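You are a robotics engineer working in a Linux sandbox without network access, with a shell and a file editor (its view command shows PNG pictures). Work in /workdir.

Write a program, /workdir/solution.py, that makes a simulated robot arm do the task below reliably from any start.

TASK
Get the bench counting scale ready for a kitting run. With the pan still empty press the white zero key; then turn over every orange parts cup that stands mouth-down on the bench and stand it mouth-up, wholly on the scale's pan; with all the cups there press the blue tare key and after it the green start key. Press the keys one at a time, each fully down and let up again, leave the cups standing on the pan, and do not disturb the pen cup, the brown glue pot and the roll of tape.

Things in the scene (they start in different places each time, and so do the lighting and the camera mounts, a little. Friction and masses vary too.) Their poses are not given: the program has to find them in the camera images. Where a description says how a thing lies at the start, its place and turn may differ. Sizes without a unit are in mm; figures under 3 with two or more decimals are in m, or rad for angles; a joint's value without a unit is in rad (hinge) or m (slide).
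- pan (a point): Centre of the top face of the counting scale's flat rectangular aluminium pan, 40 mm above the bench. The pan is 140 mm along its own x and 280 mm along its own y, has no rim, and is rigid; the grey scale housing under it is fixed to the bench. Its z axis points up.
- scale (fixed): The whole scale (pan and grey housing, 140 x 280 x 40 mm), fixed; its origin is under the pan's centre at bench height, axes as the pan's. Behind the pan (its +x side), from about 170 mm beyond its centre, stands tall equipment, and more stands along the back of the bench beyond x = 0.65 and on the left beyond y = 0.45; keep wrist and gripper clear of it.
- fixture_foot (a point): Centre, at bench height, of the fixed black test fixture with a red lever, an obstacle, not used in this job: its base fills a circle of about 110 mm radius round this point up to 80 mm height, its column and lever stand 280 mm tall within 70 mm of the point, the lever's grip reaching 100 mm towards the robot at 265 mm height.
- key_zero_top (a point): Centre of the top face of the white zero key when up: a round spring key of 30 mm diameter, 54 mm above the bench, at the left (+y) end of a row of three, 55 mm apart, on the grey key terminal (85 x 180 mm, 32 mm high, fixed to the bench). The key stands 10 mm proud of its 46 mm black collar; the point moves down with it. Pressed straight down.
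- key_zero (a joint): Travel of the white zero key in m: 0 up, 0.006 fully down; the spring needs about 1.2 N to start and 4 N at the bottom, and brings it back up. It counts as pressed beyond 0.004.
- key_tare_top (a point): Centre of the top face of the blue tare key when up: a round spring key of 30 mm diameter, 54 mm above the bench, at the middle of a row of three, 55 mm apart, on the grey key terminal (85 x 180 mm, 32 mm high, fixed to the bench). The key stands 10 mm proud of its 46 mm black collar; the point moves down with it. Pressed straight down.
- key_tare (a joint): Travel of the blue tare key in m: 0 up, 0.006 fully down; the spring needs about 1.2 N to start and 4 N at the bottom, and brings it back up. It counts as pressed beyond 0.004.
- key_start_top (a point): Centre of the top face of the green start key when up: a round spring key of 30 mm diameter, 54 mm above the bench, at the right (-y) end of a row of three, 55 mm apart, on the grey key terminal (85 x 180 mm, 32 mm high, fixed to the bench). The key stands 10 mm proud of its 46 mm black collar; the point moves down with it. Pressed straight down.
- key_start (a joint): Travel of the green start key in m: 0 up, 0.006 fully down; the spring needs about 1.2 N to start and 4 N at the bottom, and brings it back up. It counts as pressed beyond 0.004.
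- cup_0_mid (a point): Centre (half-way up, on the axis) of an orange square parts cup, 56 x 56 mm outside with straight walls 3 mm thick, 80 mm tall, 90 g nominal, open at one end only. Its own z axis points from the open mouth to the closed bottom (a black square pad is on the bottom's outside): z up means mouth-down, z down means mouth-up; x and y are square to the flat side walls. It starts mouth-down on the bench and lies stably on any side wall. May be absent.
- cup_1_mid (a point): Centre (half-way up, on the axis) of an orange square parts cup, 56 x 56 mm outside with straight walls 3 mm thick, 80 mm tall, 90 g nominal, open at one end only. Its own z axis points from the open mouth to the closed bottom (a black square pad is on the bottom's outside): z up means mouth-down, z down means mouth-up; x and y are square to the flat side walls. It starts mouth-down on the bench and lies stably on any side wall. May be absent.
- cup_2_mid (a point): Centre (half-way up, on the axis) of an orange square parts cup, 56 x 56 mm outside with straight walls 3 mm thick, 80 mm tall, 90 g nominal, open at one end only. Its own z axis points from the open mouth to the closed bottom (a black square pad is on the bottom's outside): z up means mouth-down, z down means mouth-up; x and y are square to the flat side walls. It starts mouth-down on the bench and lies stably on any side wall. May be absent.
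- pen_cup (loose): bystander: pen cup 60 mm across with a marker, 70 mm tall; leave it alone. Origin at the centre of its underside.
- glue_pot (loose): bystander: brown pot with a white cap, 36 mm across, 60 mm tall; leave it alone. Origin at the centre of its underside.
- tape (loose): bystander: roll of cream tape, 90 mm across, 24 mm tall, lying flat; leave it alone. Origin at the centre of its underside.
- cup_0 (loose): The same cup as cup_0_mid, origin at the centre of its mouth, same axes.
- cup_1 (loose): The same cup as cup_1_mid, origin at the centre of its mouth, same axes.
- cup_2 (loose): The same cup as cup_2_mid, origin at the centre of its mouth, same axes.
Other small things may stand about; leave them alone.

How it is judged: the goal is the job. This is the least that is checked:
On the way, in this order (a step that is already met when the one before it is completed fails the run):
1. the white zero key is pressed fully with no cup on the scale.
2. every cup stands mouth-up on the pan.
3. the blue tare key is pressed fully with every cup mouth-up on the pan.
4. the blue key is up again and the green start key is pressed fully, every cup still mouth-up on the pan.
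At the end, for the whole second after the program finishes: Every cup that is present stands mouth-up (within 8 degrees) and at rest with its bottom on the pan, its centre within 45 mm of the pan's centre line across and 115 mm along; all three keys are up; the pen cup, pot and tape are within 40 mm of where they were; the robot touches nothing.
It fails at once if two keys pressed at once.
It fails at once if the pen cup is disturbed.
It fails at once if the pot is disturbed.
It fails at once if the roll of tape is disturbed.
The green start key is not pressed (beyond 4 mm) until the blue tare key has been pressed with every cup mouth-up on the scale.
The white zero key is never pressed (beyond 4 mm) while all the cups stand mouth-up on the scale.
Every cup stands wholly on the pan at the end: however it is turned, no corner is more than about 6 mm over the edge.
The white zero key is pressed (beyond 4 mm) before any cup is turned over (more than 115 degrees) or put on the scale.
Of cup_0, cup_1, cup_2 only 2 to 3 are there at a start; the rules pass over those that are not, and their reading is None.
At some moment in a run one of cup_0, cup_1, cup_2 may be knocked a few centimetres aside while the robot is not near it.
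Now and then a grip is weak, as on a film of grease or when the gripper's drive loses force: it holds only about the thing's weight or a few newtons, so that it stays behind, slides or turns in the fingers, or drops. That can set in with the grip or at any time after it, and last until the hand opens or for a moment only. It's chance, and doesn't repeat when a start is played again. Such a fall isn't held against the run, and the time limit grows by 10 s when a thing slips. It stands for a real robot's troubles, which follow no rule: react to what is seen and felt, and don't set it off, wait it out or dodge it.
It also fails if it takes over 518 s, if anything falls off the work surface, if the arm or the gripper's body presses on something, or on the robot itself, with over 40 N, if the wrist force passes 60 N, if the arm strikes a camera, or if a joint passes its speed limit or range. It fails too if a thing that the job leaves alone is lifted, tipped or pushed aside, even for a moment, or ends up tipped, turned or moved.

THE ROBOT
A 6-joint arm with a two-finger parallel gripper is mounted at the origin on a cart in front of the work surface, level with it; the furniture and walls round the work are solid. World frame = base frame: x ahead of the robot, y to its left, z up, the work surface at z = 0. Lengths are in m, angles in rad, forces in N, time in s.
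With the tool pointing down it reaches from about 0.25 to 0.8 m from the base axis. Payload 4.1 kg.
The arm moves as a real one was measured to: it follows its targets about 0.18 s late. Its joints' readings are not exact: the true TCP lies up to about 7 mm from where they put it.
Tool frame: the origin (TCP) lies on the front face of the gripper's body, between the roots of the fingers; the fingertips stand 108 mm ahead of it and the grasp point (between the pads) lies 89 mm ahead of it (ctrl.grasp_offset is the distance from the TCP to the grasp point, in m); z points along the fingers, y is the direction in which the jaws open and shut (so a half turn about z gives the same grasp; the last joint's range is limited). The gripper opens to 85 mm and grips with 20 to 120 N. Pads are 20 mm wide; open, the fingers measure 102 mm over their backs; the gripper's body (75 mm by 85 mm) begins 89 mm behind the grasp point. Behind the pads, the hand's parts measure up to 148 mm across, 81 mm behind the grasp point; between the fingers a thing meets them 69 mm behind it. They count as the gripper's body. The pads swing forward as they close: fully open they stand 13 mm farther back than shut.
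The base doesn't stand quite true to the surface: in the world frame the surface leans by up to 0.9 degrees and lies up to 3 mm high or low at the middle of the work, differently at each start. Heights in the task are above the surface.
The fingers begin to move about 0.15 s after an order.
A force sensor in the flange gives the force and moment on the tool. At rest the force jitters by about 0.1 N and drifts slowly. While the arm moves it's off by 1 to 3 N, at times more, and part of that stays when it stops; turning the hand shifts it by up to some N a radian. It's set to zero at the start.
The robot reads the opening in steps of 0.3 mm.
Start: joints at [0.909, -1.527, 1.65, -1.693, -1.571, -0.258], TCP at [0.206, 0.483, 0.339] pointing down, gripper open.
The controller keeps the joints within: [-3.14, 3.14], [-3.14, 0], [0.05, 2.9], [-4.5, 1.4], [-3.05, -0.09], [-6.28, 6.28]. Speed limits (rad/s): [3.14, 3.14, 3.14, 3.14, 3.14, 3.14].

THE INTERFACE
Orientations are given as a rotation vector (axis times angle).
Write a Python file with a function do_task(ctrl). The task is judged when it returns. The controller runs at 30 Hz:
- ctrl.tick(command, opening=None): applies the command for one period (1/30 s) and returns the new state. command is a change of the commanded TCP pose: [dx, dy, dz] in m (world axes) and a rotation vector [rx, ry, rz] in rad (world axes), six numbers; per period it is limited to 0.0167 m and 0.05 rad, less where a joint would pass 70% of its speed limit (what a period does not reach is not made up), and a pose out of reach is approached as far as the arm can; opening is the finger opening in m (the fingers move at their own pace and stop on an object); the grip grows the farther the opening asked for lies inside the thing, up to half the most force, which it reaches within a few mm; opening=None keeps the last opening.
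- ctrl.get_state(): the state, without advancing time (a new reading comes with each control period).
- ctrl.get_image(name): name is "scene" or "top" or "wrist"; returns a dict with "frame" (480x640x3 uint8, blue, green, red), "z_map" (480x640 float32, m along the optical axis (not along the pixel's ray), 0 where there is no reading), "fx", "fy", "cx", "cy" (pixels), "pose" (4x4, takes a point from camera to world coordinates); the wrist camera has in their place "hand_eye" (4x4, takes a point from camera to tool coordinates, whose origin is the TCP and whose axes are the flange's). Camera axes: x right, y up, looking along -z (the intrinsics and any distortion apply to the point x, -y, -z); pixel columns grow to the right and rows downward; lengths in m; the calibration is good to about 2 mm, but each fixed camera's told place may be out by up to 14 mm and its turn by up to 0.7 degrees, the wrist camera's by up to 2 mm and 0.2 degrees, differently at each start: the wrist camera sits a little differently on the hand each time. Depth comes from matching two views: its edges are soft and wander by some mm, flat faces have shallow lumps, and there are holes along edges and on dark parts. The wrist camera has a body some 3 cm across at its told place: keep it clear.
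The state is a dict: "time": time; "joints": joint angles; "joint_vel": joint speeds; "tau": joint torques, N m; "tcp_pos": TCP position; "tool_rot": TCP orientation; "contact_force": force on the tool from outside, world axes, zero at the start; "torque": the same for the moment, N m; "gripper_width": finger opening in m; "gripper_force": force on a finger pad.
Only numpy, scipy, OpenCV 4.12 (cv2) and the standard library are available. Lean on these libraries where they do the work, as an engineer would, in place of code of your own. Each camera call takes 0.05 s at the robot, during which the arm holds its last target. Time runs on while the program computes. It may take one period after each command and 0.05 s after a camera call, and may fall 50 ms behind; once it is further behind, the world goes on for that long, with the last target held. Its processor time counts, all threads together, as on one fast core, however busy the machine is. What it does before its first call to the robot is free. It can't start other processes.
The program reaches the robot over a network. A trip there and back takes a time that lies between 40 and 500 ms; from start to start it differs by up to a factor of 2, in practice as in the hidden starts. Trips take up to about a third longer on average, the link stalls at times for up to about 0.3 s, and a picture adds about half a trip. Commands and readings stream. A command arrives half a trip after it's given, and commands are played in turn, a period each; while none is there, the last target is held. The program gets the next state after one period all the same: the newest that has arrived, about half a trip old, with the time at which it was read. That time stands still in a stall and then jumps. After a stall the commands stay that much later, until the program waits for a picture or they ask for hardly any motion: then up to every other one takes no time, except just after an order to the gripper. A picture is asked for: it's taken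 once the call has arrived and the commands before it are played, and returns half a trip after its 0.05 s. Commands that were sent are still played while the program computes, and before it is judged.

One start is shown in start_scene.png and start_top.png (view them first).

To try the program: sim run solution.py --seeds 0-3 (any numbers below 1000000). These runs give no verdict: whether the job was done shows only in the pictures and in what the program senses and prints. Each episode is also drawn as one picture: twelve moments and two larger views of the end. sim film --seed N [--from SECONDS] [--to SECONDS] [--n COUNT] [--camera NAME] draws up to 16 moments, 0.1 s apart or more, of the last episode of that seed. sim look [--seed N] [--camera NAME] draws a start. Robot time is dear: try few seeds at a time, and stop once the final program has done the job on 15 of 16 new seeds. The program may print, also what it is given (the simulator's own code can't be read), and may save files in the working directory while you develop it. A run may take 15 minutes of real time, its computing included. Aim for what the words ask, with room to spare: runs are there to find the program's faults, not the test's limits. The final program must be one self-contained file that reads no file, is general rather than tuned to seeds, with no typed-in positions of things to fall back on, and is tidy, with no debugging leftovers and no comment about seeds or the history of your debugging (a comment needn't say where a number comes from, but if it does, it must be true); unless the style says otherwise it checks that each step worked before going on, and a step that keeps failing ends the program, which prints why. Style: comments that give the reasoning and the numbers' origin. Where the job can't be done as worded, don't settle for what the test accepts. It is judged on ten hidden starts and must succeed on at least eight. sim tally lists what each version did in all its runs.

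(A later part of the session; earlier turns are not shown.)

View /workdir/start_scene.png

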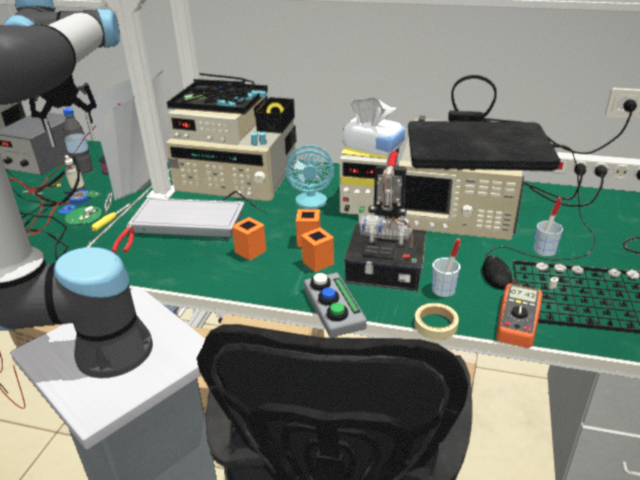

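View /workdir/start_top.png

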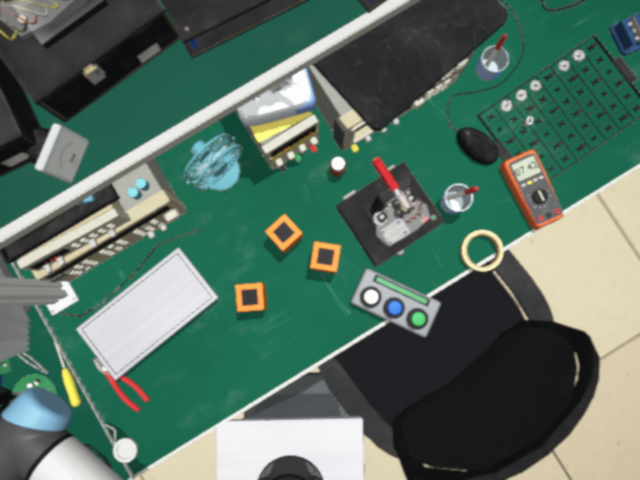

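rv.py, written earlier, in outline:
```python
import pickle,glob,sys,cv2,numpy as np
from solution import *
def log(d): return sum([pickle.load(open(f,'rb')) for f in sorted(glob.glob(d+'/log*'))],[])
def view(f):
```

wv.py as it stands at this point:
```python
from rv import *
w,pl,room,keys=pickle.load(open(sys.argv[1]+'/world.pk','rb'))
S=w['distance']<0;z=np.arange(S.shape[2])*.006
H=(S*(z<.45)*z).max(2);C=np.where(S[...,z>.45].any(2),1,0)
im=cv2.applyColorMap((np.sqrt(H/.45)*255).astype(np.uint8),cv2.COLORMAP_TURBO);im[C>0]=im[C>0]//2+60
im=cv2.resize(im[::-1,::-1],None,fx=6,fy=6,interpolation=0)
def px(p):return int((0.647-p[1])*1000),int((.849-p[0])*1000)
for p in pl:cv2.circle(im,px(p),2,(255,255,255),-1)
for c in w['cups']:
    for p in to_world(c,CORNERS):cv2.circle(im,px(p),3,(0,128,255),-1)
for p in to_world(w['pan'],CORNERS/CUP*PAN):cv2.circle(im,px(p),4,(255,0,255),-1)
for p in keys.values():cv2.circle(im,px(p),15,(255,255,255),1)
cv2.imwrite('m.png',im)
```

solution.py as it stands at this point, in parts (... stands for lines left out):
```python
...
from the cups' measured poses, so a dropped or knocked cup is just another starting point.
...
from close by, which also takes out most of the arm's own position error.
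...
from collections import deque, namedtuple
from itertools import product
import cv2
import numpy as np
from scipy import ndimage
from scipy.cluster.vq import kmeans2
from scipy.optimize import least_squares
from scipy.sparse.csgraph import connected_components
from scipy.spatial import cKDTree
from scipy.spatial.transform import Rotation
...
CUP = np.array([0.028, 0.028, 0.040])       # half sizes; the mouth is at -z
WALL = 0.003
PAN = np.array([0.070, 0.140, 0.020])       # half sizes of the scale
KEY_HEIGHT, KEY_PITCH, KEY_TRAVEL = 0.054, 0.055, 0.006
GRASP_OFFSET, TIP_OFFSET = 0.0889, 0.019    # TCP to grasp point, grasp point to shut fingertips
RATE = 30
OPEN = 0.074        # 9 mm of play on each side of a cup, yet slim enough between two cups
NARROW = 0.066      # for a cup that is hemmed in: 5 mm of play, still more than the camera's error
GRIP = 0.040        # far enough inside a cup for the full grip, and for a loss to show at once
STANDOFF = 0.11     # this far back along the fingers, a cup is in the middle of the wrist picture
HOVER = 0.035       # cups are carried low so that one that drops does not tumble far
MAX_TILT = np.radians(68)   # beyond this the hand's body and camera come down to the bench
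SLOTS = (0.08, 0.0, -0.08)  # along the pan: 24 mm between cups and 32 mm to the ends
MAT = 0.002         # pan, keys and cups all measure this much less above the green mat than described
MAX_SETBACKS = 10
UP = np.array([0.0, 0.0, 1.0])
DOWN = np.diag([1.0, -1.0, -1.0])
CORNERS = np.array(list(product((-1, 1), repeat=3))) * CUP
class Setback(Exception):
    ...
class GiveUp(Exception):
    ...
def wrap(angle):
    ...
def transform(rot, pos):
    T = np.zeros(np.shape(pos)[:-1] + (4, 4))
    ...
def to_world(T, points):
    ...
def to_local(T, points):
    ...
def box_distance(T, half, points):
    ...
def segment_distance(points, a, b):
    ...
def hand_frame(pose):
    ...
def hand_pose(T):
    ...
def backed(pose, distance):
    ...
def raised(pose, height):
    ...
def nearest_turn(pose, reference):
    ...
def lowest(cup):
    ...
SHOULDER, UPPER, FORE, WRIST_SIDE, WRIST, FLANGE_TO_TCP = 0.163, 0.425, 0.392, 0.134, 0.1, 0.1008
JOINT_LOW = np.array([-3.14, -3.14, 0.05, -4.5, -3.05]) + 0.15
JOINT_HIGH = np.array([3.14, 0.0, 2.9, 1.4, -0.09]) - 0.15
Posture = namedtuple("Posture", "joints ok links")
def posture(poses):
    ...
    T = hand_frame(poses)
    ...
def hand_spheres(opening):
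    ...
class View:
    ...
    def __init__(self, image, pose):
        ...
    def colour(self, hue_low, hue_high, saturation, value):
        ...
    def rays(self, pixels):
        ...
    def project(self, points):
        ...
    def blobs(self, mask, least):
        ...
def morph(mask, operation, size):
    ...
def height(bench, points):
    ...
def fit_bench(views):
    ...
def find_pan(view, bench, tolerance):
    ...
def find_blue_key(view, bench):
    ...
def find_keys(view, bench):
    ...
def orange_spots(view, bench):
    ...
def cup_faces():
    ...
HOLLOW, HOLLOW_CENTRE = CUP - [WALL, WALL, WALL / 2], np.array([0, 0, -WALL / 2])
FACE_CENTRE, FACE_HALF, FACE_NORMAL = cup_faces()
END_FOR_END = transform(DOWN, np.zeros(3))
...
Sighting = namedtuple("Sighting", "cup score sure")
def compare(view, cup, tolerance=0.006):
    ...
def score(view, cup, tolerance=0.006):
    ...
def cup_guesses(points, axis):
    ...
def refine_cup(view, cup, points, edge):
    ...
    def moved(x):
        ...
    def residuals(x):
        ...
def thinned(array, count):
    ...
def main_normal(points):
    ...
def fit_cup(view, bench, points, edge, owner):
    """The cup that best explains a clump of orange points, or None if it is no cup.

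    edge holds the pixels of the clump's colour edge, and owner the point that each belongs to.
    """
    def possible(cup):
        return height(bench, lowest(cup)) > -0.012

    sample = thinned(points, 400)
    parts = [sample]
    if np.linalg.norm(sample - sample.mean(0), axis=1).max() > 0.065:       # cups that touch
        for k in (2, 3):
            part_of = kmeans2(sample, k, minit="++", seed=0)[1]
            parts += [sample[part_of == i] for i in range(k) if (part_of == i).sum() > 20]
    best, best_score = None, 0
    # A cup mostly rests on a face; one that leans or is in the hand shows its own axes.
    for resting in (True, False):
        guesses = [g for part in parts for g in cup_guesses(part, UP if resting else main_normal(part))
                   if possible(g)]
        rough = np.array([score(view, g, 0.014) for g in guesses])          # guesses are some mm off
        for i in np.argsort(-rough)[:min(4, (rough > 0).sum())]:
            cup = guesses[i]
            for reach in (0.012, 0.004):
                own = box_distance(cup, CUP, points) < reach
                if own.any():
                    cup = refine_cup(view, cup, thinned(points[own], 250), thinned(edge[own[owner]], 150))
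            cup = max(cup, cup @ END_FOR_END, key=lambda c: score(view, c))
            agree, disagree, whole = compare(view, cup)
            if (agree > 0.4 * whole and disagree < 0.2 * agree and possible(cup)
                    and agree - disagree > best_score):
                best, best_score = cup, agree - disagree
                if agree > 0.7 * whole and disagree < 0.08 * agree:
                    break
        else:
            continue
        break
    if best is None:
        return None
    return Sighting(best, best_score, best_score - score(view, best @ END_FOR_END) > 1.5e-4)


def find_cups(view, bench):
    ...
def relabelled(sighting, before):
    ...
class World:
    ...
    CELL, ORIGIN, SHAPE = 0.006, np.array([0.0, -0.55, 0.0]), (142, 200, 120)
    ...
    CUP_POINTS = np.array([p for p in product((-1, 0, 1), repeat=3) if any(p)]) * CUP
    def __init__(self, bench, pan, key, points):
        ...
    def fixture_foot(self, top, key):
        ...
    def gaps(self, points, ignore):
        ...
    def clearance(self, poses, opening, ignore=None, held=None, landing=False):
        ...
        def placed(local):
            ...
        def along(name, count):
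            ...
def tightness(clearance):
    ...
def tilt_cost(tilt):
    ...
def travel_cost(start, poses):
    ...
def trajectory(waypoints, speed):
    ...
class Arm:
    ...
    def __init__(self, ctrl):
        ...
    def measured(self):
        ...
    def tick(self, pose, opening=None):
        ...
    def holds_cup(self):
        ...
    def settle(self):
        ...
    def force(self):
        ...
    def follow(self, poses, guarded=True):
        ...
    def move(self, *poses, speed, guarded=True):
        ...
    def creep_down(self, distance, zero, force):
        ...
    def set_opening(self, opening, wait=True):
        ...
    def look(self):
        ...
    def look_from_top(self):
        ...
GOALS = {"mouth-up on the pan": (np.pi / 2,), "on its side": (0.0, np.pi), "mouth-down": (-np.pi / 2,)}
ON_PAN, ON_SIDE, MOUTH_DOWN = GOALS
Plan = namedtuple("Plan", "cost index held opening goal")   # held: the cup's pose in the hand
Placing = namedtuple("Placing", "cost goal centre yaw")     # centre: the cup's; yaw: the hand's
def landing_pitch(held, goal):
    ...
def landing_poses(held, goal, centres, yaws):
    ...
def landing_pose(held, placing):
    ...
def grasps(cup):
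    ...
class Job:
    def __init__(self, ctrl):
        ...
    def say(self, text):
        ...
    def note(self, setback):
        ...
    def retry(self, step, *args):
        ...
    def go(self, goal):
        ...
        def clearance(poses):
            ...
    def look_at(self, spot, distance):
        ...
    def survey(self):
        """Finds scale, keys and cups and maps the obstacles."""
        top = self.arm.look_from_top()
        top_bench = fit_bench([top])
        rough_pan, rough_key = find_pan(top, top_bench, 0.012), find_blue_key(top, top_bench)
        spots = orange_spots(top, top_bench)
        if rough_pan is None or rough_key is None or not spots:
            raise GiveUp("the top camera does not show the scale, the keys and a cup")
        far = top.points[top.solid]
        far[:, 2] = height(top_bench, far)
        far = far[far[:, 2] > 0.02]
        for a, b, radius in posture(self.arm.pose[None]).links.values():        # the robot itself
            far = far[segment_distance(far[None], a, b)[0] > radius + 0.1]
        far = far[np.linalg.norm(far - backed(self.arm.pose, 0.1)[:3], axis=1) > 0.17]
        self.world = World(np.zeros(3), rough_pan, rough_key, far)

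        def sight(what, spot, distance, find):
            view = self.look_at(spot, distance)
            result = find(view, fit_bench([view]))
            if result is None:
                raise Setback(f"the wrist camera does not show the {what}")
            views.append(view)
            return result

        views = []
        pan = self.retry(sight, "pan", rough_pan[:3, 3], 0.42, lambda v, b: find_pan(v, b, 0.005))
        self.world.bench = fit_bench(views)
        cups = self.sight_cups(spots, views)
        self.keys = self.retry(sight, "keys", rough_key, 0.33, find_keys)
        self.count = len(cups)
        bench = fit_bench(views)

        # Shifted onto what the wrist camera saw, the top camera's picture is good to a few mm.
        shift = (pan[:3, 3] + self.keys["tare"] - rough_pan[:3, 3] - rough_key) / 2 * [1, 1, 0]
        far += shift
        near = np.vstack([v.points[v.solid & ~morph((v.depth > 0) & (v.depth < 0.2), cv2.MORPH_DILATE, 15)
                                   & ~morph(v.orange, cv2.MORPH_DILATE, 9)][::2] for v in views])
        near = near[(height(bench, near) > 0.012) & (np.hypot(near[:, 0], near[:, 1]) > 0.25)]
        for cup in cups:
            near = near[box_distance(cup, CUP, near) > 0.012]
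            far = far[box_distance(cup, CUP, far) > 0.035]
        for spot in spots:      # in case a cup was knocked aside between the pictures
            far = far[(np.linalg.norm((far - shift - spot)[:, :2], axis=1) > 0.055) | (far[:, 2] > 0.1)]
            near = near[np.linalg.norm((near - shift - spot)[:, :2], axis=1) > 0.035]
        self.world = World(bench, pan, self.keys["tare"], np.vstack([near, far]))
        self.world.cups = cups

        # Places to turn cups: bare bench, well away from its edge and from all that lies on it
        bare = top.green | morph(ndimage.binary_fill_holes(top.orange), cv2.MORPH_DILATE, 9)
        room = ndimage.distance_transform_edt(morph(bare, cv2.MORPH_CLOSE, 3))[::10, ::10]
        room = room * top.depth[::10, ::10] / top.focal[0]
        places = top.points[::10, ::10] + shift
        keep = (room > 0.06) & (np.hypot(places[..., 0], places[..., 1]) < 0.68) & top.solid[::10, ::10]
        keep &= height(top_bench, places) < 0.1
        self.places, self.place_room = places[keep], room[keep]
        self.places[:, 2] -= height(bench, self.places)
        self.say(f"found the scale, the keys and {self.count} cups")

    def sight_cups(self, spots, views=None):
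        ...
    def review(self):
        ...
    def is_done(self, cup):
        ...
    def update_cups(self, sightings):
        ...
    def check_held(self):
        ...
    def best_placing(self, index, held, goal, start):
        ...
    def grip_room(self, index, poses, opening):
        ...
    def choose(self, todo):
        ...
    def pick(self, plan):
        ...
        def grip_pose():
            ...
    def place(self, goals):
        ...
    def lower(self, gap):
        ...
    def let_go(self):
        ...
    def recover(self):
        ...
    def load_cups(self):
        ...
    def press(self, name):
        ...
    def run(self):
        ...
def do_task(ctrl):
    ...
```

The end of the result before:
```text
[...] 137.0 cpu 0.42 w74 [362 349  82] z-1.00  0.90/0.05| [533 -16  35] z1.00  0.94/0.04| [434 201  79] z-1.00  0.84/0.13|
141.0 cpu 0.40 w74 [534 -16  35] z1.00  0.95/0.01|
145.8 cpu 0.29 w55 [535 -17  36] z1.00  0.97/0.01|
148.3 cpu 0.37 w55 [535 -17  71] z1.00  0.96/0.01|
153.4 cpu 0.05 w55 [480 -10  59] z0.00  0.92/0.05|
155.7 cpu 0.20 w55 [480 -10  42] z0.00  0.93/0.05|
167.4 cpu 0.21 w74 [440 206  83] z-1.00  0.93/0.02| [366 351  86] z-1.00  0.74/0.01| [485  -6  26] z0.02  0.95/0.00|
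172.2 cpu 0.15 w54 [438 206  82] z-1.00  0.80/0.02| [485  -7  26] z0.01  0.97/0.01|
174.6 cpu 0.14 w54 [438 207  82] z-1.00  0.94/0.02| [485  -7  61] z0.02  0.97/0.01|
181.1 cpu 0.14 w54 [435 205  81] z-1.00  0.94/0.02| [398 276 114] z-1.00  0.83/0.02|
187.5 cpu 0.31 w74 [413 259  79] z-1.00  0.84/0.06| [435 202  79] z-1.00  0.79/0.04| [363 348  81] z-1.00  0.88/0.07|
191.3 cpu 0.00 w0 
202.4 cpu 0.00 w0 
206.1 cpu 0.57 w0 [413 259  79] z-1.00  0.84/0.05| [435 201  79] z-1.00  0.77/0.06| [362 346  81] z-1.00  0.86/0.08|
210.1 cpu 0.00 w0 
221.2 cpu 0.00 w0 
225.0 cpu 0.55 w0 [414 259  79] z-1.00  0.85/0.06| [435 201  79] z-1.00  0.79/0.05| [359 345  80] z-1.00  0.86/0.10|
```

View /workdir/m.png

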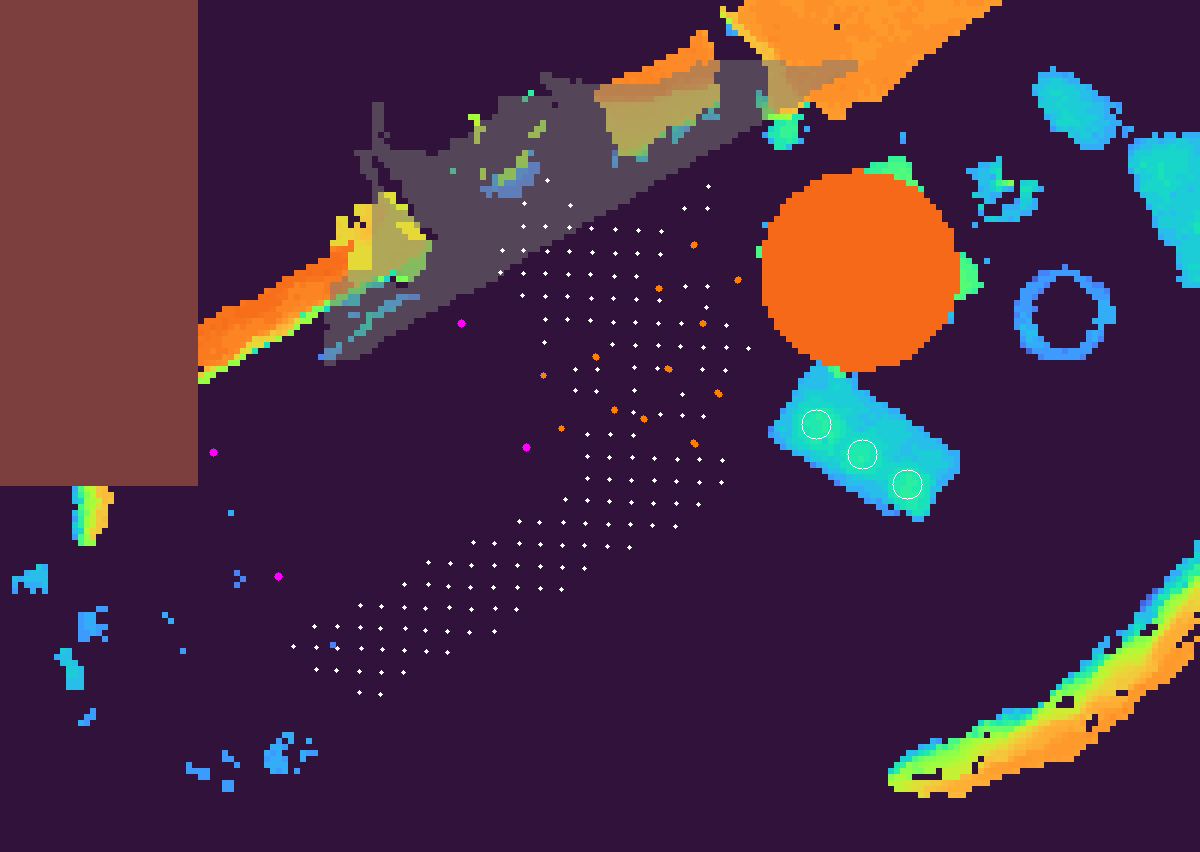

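```bash
cd /workdir; python3 - <<'E'
exec(open('ed.py').read())
rep('''    return Sighting(best, best_score, best_score - score(view, best @ END_FOR_END) > 1.5e-4)
''','''    sure = best_score - score(view, best @ END_FOR_END) > 1.5e-4
    # A small part of a cup without either end fits many poses.
    return Sighting(best, best_score, sure) if sure or best_score > 0.7 * compare(view, best)[2] else None
''')
rep('''        far = top.points[top.solid]
''','''        # Among the equipment at the back even blurred readings count: the wire fan gives no others.
        back = (top.depth > 0) & (top.points[..., 0] > 0.62) & (top.points[..., 2] < 0.3)
        far = top.points[top.solid | back]
''')
save()
E
cat solution.py tail.py > dev.py; time sim run dev.py --seeds 3-6 > o1.txt; grep -v "held slid [01]\." o1.txt
```

```text
seed 3: stopped at 0.00 s: the program stopped with an error, or used up its computing time (0.0 s)
  peaks (forces smoothed over 0.04 s; joint_speed as a share of its limit): {'wrist_N': 0.0, 'joint_speed': 0.0}
  printed:
    Traceback (most recent call last):
      File "/workdir/dev.py", line 1308, in do_task
        _dt(_Rec(ctrl))
            ~~~~^^^^^^
      File "/workdir/dev.py", line 1280, in __init__
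        s.c=c;s.log=[];s.n=0;s.st=c.get_state();s.dir='d/r%d'%(_tm.time()*1000%1e8);_os.makedirs(s.dir);print('REC',s.dir)
                                                                                    ~~~~~~~~~~~~^^^^^^^
    FileExistsError: [Errno 17] File exists: 'd/r24076081'
seed 4: stopped at 0.00 s: the program stopped with an error, or used up its computing time (0.0 s)
  peaks (forces smoothed over 0.04 s; joint_speed as a share of its limit): {'wrist_N': 0.0, 'joint_speed': 0.0}
  printed:
    Traceback (most recent call last):
      File "/workdir/dev.py", line 1308, in do_task
        _dt(_Rec(ctrl))
            ~~~~^^^^^^
      File "/workdir/dev.py", line 1280, in __init__
        s.c=c;s.log=[];s.n=0;s.st=c.get_state();s.dir='d/r%d'%(_tm.time()*1000%1e8);_os.makedirs(s.dir);print('REC',s.dir)
                                                                                    ~~~~~~~~~~~~^^^^^^^
    FileExistsError: [Errno 17] File exists: 'd/r24076081'
seed 5: ran (179.21 s, 7.59 s of it while the program computed)
  peaks (forces smoothed over 0.04 s; joint_speed as a share of its limit): {'wrist_N': 19.48, 'joint_speed': 0.41}
  printed:
    REC d/r24076081
      11.7 s  found the scale, the keys and 2 cups
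      24.6 s  pressed zero: 2.8 N on the way, stop at 5.9 mm
      27.4 s    review [-106 -202   18]/-1.00 [ -38 -313   16]/-1.00
      27.4 s    plan cup 0 -> on its side at [ 0.46  0.07  0.04  2.06  0.61 -0.02] room 0.039 cpu 0.4
      49.5 s  set a cup down on its side
      49.5 s    plan cup 0 -> mouth-up on the pan at [0.42 0.01 0.03 1.45 0.79 0.  ] room 0.031 cpu 0.3
      56.8 s  setback: the cup in the hand cannot be made out
      57.8 s  setback: the cup in the hand cannot be made out
      63.3 s    review [-176 -273    4]/0.02 [ -38 -312   16]/-1.00
      63.3 s    plan cup 0 -> mouth-up on the pan at [ 0.44 -0.03  0.02  1.51  0.44 -0.01] room 0.025 cpu 0.4
      73.3 s      held slid 2.9 gap -0.3 F 63 w 54.4 [ 0.44 -0.03  0.02  1.51  0.43  0.01]
      75.5 s      held slid 2.9 gap 34.3 F 63 w 54.4 [ 0.44 -0.03  0.06  1.51  0.43  0.01]
      80.0 s      held slid 2.5 gap 33.6 F 63 w 54.4 [ 0.37  0.36  0.12  2.23 -1.12 -0.  ]
      88.3 s  set a cup down mouth-up on the pan
      91.2 s    review [ 2 79 63]/1.00 [ -40 -312   15]/-1.00
      91.2 s    plan cup 1 -> on its side at [ 0.58  0.02  0.04 -0.77 -0.79  0.02] room 0.048 cpu 0.5
     114.7 s  set a cup down on its side
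     114.7 s    plan cup 1 -> mouth-up on the pan at [ 0.42 -0.01  0.02  1.05 -0.79  0.01] room 0.037 cpu 0.2
     136.9 s  set a cup down mouth-up on the pan
     136.9 s  setback: there is no clear route
     136.9 s  setback: there is no clear route
     136.9 s  setback: there is no clear route
     144.1 s    review [ 3 -1 64]/1.00 [ 2 78 66]/1.00
     156.9 s  pressed tare: 2.3 N on the way, stop at 5.7 mm
     160.4 s    review [-1 77 62]/1.00 [ 1  0 61]/1.00
     173.5 s  pressed start: 2.5 N on the way, stop at 5.4 mm
     177.1 s    review [ 0 76 62]/1.00 [ 1  2 61]/1.00
     177.1 s  done: the cups stand mouth-up on the pan, zero, tare and start are pressed
seed 6: ran (188.62 s, 4.62 s of it while the program computed)
  peaks (forces smoothed over 0.04 s; joint_speed as a share of its limit): {'wrist_N': 19.32, 'joint_speed': 0.42}
  printed:
    REC d/r24076123
       9.5 s  found the scale, the keys and 2 cups
      27.1 s  pressed zero: 1.0 N on the way, stop at 8.4 mm
      30.2 s    review [  46 -208   18]/-1.00 [ -41 -198   19]/-1.00
      30.2 s    plan cup 1 -> on its side at [ 0.49  0.03  0.04  1.09 -0.96  0.01] room 0.019 cpu 0.6
      41.4 s      held slid 3.9 gap 31.6 F 71 w 54.1 [ 0.49  0.03  0.08  1.07 -0.98  0.03]
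      55.5 s  set a cup down on its side
      55.5 s    plan cup 1 -> mouth-up on the pan at [ 0.39 -0.02  0.03  0.86 -0.79  0.  ] room 0.037 cpu 0.3
      80.6 s  set a cup down mouth-up on the pan
      84.3 s    review [ 2 80 63]/1.00 [  44 -209   17]/-1.00
      84.3 s    plan cup 1 -> on its side at [ 0.57  0.06  0.04 -0.45 -0.79  0.01] room 0.026 cpu 0.5
     113.9 s  set a cup down on its side
     113.9 s    plan cup 1 -> mouth-up on the pan at [ 0.39 -0.02  0.03  0.87 -0.79  0.  ] room 0.036 cpu 0.2
     139.3 s  set a cup down mouth-up on the pan
     143.0 s    review [ 0  1 61]/1.00 [-1 79 62]/1.00
     160.8 s  pressed tare: 0.9 N on the way, stop at 8.5 mm
     164.4 s    review [-1  1 61]/1.00 [-1 79 62]/1.00
     182.2 s  pressed start: 1.2 N on the way, stop at 8.3 mm
     186.0 s    review [ 0  1 61]/1.00 [-3 79 62]/1.00
     186.0 s  done: the cups stand mouth-up on the pan, zero, tare and start are pressed
seed 5 drawn, picture: /workdir/pics/film_8_5.png
seed 6 drawn, picture: /workdir/pics/film_8_6.png
4 run

real	5m50.722s
user	0m0.042s
sys	0m0.018s
```

```bash
cd /workdir; wc solution.py; sed -i "s/'d\/r%d'%(_tm.time()\*1000%1e8)/'d\/r'+_os.urandom(3).hex()/" tail.py; sed -n '/seed 5: ran/,/seed 5 drawn/p' o1.txt | grep held; python3 rv.py d/r24076081 img 49 82; python3 rv.py d/r24076081 log 53 58 8
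```

View /workdir/m.png

```text
 1274  7872 63023 solution.py
      35.2 s      held slid 0.9 gap -0.6 F 63 w 55.1 [ 0.45  0.07  0.04  2.08  0.61 -0.  ]
      37.2 s      held slid 0.7 gap 34.4 F 63 w 55.1 [ 0.45  0.07  0.07  2.08  0.61 -0.  ]
      41.3 s      held slid 0.5 gap 30.9 F 63 w 55.1 [ 0.42  0.01  0.06  1.45 -0.95 -0.  ]
      43.3 s      held slid 0.3 gap 11.7 F 63 w 55.1 [ 0.42  0.01  0.04  1.45 -0.95 -0.  ]
      73.3 s      held slid 2.9 gap -0.3 F 63 w 54.4 [ 0.44 -0.03  0.02  1.51  0.43  0.01]
      75.5 s      held slid 2.9 gap 34.3 F 63 w 54.4 [ 0.44 -0.03  0.06  1.51  0.43  0.01]
      80.0 s      held slid 2.5 gap 33.6 F 63 w 54.4 [ 0.37  0.36  0.12  2.23 -1.12 -0.  ]
      81.9 s      held slid 1.7 gap 10.8 F 63 w 54.4 [ 0.37  0.36  0.09  2.23 -1.12 -0.  ]
      99.1 s      held slid 1.2 gap -0.2 F 63 w 54.8 [ 0.58  0.02  0.04 -0.78 -0.79  0.02]
     101.3 s      held slid 0.5 gap 34.4 F 63 w 54.8 [ 0.58  0.02  0.07 -0.78 -0.79  0.02]
     106.8 s      held slid 0.6 gap 35.6 F 63 w 54.8 [ 0.42 -0.01  0.06  1.05  0.76  0.  ]
     108.9 s      held slid 0.3 gap 11.9 F 63 w 54.8 [ 0.42 -0.01  0.04  1.05  0.76  0.  ]
     121.9 s      held slid 0.7 gap -0.8 F 62 w 54.8 [ 0.43 -0.01  0.03  1.05 -0.8   0.02]
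     123.9 s      held slid 0.4 gap 34.2 F 63 w 54.8 [ 0.43 -0.01  0.06  1.05 -0.8   0.02]
     129.3 s      held slid 0.4 gap 33.9 F 63 w 54.8 [ 0.42  0.29  0.12 -0.91  0.79  0.  ]
     131.3 s      held slid 0.2 gap 12.1 F 63 w 54.8 [ 0.42  0.29  0.09 -0.91  0.79  0.  ]
      38.9 s      held slid 0.7 gap -0.7 F 24 w 55.4 [ 0.49  0.03  0.04  1.07 -0.98  0.03]
      41.4 s      held slid 3.9 gap 31.6 F 71 w 54.1 [ 0.49  0.03  0.08  1.07 -0.98  0.03]
      45.8 s      held slid 0.3 gap 35.2 F 71 w 54.1 [ 0.39 -0.02  0.07  0.87  0.55 -0.  ]
      48.2 s      held slid 0.3 gap 11.8 F 71 w 54.1 [ 0.39 -0.02  0.04  0.87  0.55 -0.  ]
      63.0 s      held slid 1.2 gap -1.1 F 62 w 54.8 [ 0.39 -0.02  0.03  0.85 -0.79  0.03]
      65.5 s      held slid 0.5 gap 33.8 F 63 w 54.8 [ 0.39 -0.02  0.07  0.85 -0.79  0.03]
      71.4 s      held slid 0.8 gap 32.2 F 63 w 54.8 [ 0.39  0.3   0.12 -1.09  0.78 -0.  ]
      73.8 s      held slid 1.0 gap 13.0 F 63 w 54.8 [ 0.39  0.3   0.1  -1.09  0.78 -0.  ]
      95.9 s      held slid 1.7 gap -0.6 F 64 w 54.8 [ 0.56  0.06  0.04 -0.47 -0.79 -0.01]
      98.5 s      held slid 0.3 gap 34.2 F 64 w 54.8 [ 0.56  0.06  0.08 -0.47 -0.79 -0.01]
     103.9 s      held slid 0.4 gap 35.2 F 64 w 54.8 [ 0.39 -0.02  0.07  0.87  0.76 -0.  ]
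     106.4 s      held slid 0.4 gap 11.8 F 64 w 54.8 [ 0.39 -0.02  0.05  0.87  0.76 -0.  ]
     121.7 s      held slid 1.0 gap -1.1 F 62 w 54.8 [ 0.39 -0.02  0.03  0.84 -0.79  0.03]
     124.3 s      held slid 0.3 gap 33.7 F 63 w 54.8 [ 0.39 -0.02  0.07  0.84 -0.79  0.03]
     130.1 s      held slid 1.1 gap 33.9 F 63 w 54.8 [ 0.43  0.23  0.12 -1.09  0.79 -0.  ]
     132.5 s      held slid 0.5 gap 11.8 F 63 w 54.8 [ 0.43  0.23  0.1  -1.09  0.79 -0.  ]
d/r24076081/013.pkl 52.4583 [(array([0.574, 0.021, 0.035]), array([ 0.005, -0.016,  1.   ]), np.True_, array([7.111, 0.137, 7.491])), (array([0.422, 0.005, 0.024]), array([-0.124, -0.992, -0.015]), np.True_, array([5.311, 0.031, 5.588]))]
d/r24076081/014.pkl 56.75 []
d/r24076081/015.pkl 57.7583 []
d/r24076081/016.pkl 63.2917 [(array([ 0.444, -0.029,  0.024]), array([-0.057, -0.998, -0.02 ]), np.False_, array([5.08 , 0.014, 5.352])), (array([0.577, 0.025, 0.036]), array([ 0.018, -0.011,  1.   ]), np.True_, array([4.185, 0.181, 4.752]))]
d/r24076081/017.pkl 66.25 [(array([0.574, 0.023, 0.036]), array([ 0.007, -0.014,  1.   ]), np.True_, array([6.41 , 0.228, 6.817])), (array([ 0.441, -0.031,  0.023]), array([-0.068, -0.997, -0.026]), np.True_, array([5.709, 0.033, 5.966]))]
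d/r24076081/018.pkl 73.325 [(array([ 0.442, -0.029,  0.024]), array([-0.056, -0.998, -0.013]), np.True_, array([5.539, 0.348, 6.433]))]
d/r24076081/019.pkl 75.5333 [(array([ 0.442, -0.031,  0.058]), array([-0.071, -0.997, -0.016]), np.True_, array([5.799, 0.037, 6.378])), (array([0.574, 0.023, 0.036]), array([ 0.006, -0.019,  1.   ]), np.True_, array([3.665, 0.096, 8.776]))]
d/r24076081/020.pkl 79.9583 [(array([0.366, 0.357, 0.118]), array([ 0.006,  0.003, -1.   ]), np.True_, array([5.427, 0.291, 6.355]))]
d/r24076081/021.pkl 81.9333 [(array([0.366, 0.358, 0.095]), array([-0.008, -0.006, -1.   ]), np.True_, array([5.578, 0.084, 6.394]))]
53.15 [0.443 0.151 0.171] [-0.336  2.736 -3.873] 0.0 73.9
53.42 [0.443 0.151 0.171] [-0.465  2.704 -3.94 ] 0.0 73.9
53.67 [0.443 0.151 0.171] [-0.268  2.852 -3.55 ] 0.0 73.9
53.95 [0.441 0.144 0.165] [-0.089  3.454 -3.294] 0.0 73.9
54.22 [0.439 0.13  0.152] [-0.32   4.212 -3.219] 0.0 73.9
54.48 [0.437 0.115 0.137] [-0.182  3.449 -3.245] 0.0 73.9
54.74 [0.435 0.101 0.123] [-0.446  3.136 -3.457] 0.0 73.9
55.02 [0.433 0.086 0.107] [-0.07   3.676 -2.369] 0.0 73.9
55.28 [0.432 0.076 0.097] [-0.34   3.428 -3.567] 0.0 73.9
55.55 [0.431 0.069 0.089] [-0.117  3.303 -3.369] 0.0 73.9
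55.82 [0.43  0.067 0.088] [-0.346  3.408 -3.28 ] 0.0 73.9
56.08 [0.43  0.067 0.088] [-0.432  3.93  -3.07 ] 0.0 73.9
56.35 [0.43  0.067 0.087] [-0.446  3.587 -3.293] 0.0 60.6
56.62 [0.431 0.067 0.088] [-0.173  3.899 -0.013] 63.3 54.8
```

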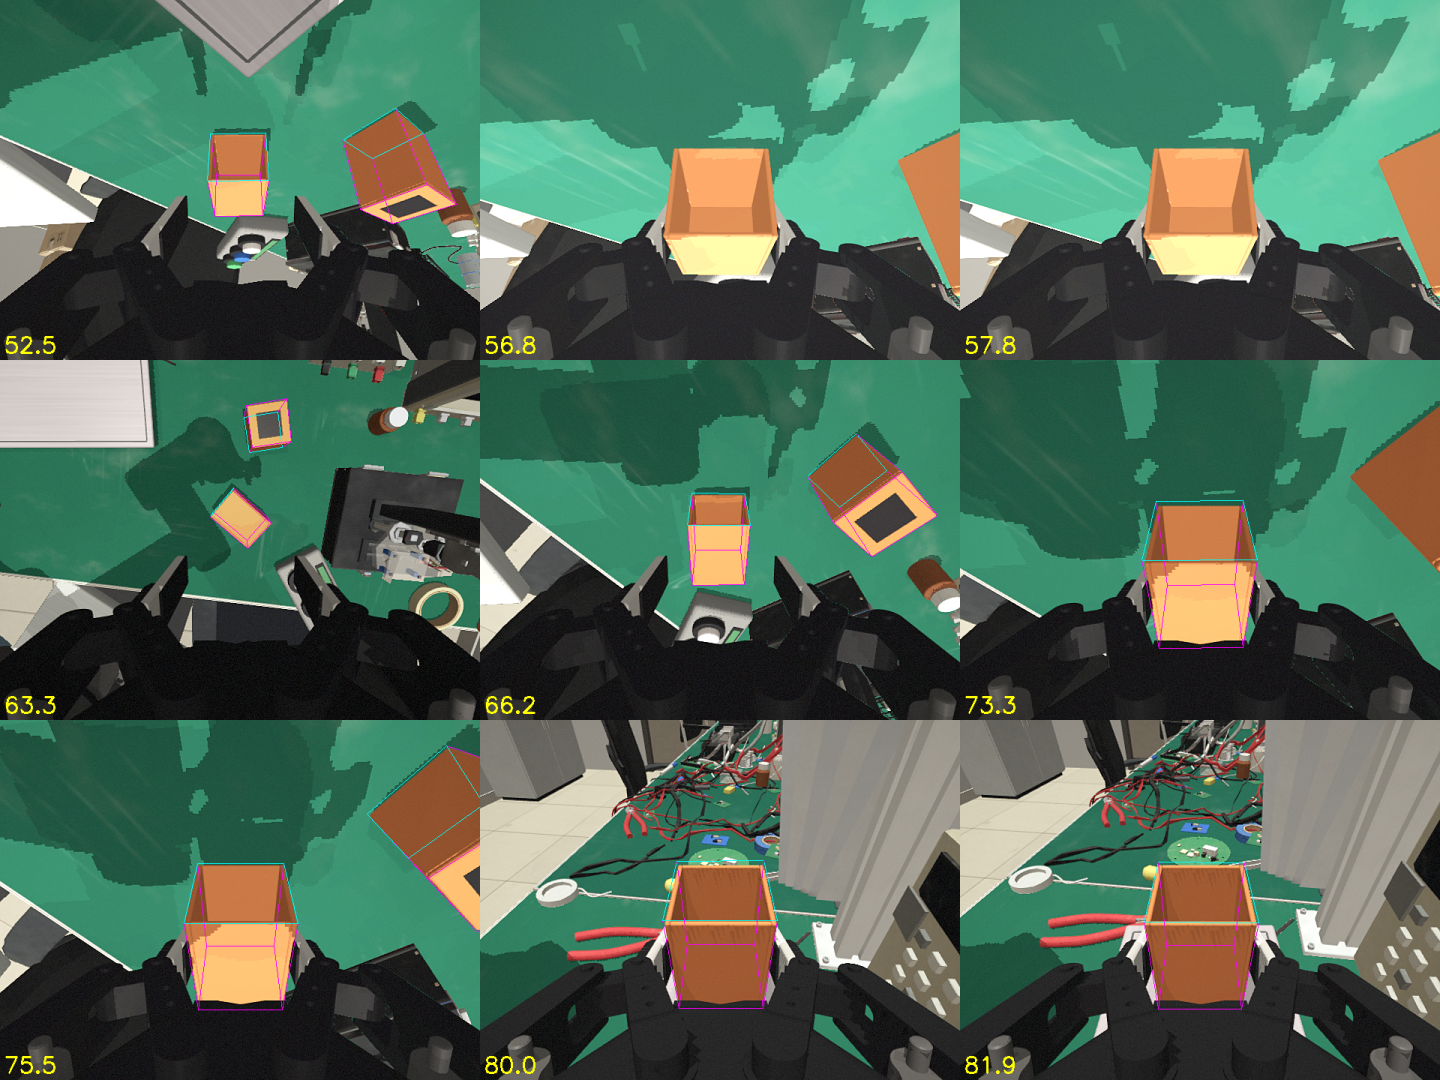

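```bash
cd /workdir; grep -o "def [a-z_]*" solution.py | sort | uniq -d; cat > t5.py <<'E'
from rv import *
import solution
d='d/r24076081'
n,im,s,v=view(d+'/014.pkl');print(v.hsv[340,320],v.hsv[240,320],im['frame'][340,320])
w,pl,room,keys=pickle.load(open(d+'/world.pk','rb'))
W=World.__new__(World);W.__dict__=w
s=[s for s in log(d) if s['time']<138.5][-1];print(s['joints'])
R=Rotation.from_rotvec(s['tool_rot']).as_matrix();p=hand_pose(transform(R,s['tcp_pos']+GRASP_OFFSET*R[:,2]));print(p)
for s in [s for s in log(d) if 134<s['time']<145][::15]:print(s['time'],s['tcp_pos'],s['joints'])
W.cups=[W.pan@transform(DOWN,np.array([0,y,.06])) for y in(0,.08)]
print(W.clearance(np.array([raised(p,h) for h in np.arange(0,.25,.02)]),.074))
E
python3 t5.py; sim film --seed 5 --from 57.5 --to 63.5 --n 12 --camera top
```

```text
def __init__
def clearance
[ 30  83 255] [ 13 149 255] [173 254 255]
[-0.258 -1.44   1.728 -1.36  -1.528  0.069]
[ 0.405  0.044  0.171 -0.337  0.501  0.005]
134.0333 [0.454 0.245 0.146] [-0.004 -1.246  1.858 -1.626 -0.978  0.731]
134.5333 [0.454 0.245 0.145] [-0.004 -1.245  1.859 -1.628 -0.978  0.731]
135.0333 [0.454 0.245 0.145] [-0.004 -1.243  1.86  -1.63  -0.978  0.731]
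135.5333 [0.454 0.245 0.144] [-0.004 -1.243  1.86  -1.631 -0.977  0.731]
136.025 [0.454 0.245 0.144] [-0.004 -1.242  1.861 -1.632 -0.977  0.731]
136.5333 [0.456 0.242 0.147] [-0.009 -1.244  1.852 -1.618 -0.98   0.726]
137.1917 [0.485 0.206 0.192] [-0.072 -1.256  1.726 -1.447 -1.014  0.664]
137.6917 [0.486 0.198 0.198] [-0.082 -1.259  1.709 -1.421 -1.035  0.641]
138.1917 [0.466 0.103 0.228] [-0.171 -1.343  1.684 -1.332 -1.336  0.334]
138.6917 [ 0.43  -0.019  0.262] [-0.334 -1.515  1.776 -1.413 -1.628 -0.138]
139.1917 [ 0.387 -0.142  0.292] [-0.6   -1.684  1.892 -1.604 -1.735 -0.767]
139.6917 [ 0.348 -0.26   0.315] [-0.918 -1.725  1.894 -1.723 -1.648 -1.421]
140.1917 [ 0.329 -0.32   0.326] [-1.067 -1.685  1.834 -1.72  -1.572 -1.726]
141.8333 [ 0.329 -0.321  0.326] [-1.07  -1.684  1.833 -1.72  -1.571 -1.731]
142.325 [ 0.339 -0.295  0.33 ] [-1.024 -1.713  1.848 -1.704 -1.561 -1.685]
142.825 [ 0.386 -0.167  0.35 ] [-0.761 -1.804  1.874 -1.65  -1.513 -1.422]
143.3333 [ 0.436 -0.029  0.37 ] [-0.425 -1.791  1.824 -1.657 -1.473 -1.084]
143.8333 [0.471 0.068 0.384] [-0.191 -1.716  1.742 -1.695 -1.459 -0.847]
[0.086 0.079 0.066 0.056 0.048 0.044 0.043 0.043 0.043 0.043 0.043 0.043 0.043]
picture: /workdir/pics/part_0_5.png
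```

View /workdir/pics/part_0_5.png

```bash
cd /workdir; cat > t6.py <<'E'
from rv import *
d='d/r24076081'
w,pl,room,keys=pickle.load(open(d+'/world.pk','rb'))
W=World.__new__(World);W.__dict__=w
s=[s for s in log(d) if s['time']<137.5][-1]
R=Rotation.from_rotvec(s['tool_rot']).as_matrix();p=hand_pose(transform(R,s['tcp_pos']+GRASP_OFFSET*R[:,2]));print(p)
W.cups=[W.pan@transform(DOWN,np.array([0,y,.06])) for y in(0,.08)]
print(W.clearance(np.array([raised(p,h) for h in np.arange(0,.25,.02)]),.074))
class A: pose=p;opening=.074;state={'gripper_width':.074};follow=lambda s,x:print('ok',len(x));look=lambda s:0
J=Job.__new__(Job);J.world=W;J.arm=A();J.held=J.handled=None
g=J.go
def go(goal):
    print(goal);print(W.clearance(np.linspace(p,goal,20),.074));print(W.clearance(np.linspace(raised(p,goal[2]-p[2]),goal,20),.074));g(goal)
J.go=go
J.look_at(np.r_[(W.cups[0]+W.cups[1])[:2,3]/2,.05],.43)
E
python3 t6.py; python3 wv.py d/r24076081
```

View /workdir/m.png

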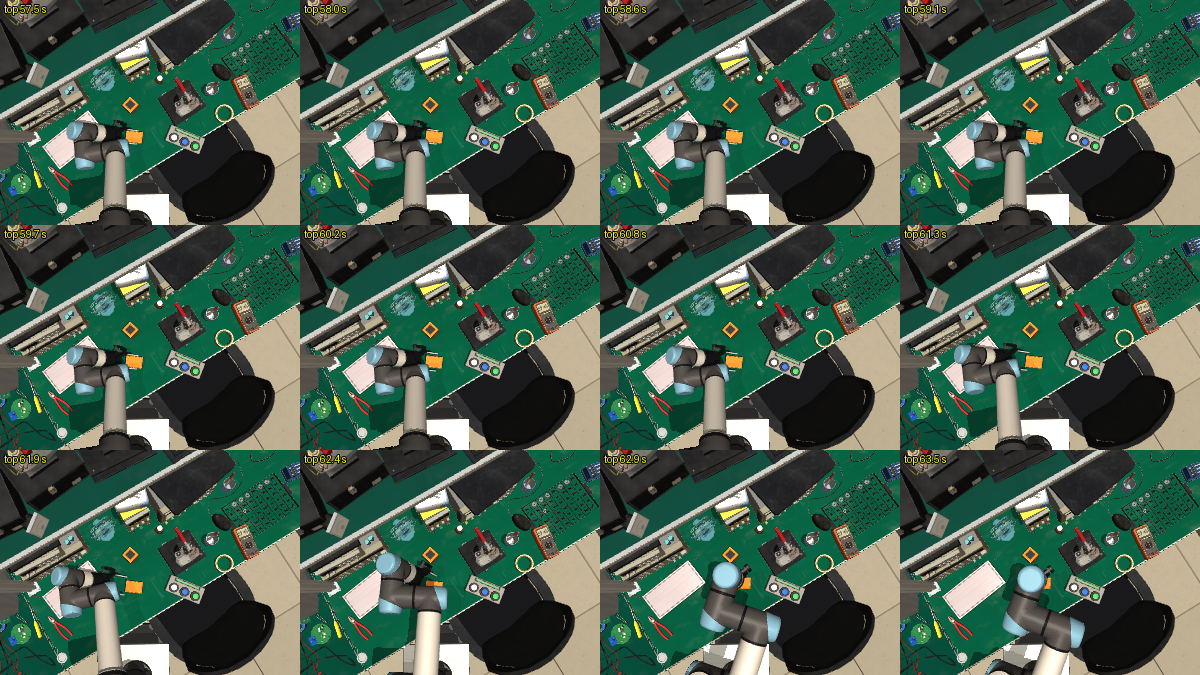

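```text
[ 0.448  0.253  0.134 -0.909  0.79   0.   ]
[ 0.015  0.028  0.044  0.048  0.053  0.047  0.029  0.01  -0.007 -0.021 -0.029 -0.03  -0.03 ]
[0.338 0.286 0.31  0.661 0.    0.   ]
[ 0.015  0.015  0.017  0.024  0.033  0.042  0.039  0.023  0.011 -0.001 -0.013 -0.022 -0.028 -0.018 -0.001  0.018  0.037  0.055  0.073  0.09 ]
[-0.019 -0.031 -0.044 -0.052 -0.06  -0.064 -0.064 -0.063 -0.061 -0.057 -0.052 -0.038 -0.032 -0.018 -0.001  0.018  0.037  0.055  0.073  0.09 ]
Traceback (most recent call last):
  File "/workdir/t6.py", line 15, in <module>
    J.look_at(np.r_[(W.cups[0]+W.cups[1])[:2,3]/2,.05],.43)
    ~~~~~~~~~^^^^^^^^^^^^^^^^^^^^^^^^^^^^^^^^^^^^^^^^^^^^^^
  File "/workdir/solution.py", line 849, in look_at
    self.go(poses[cost.argmin()])
    ~~~~~~~^^^^^^^^^^^^^^^^^^^^^^
  File "/workdir/t6.py", line 13, in go
    print(goal);print(W.clearance(np.linspace(p,goal,20),.074));print(W.clearance(np.linspace(raised(p,goal[2]-p[2]),goal,20),.074));g(goal)
                                                                                                                                     ~^^^^^^
  File "/workdir/solution.py", line 830, in go
    raise Setback("there is no clear route")
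solution.Setback: there is no clear route
```

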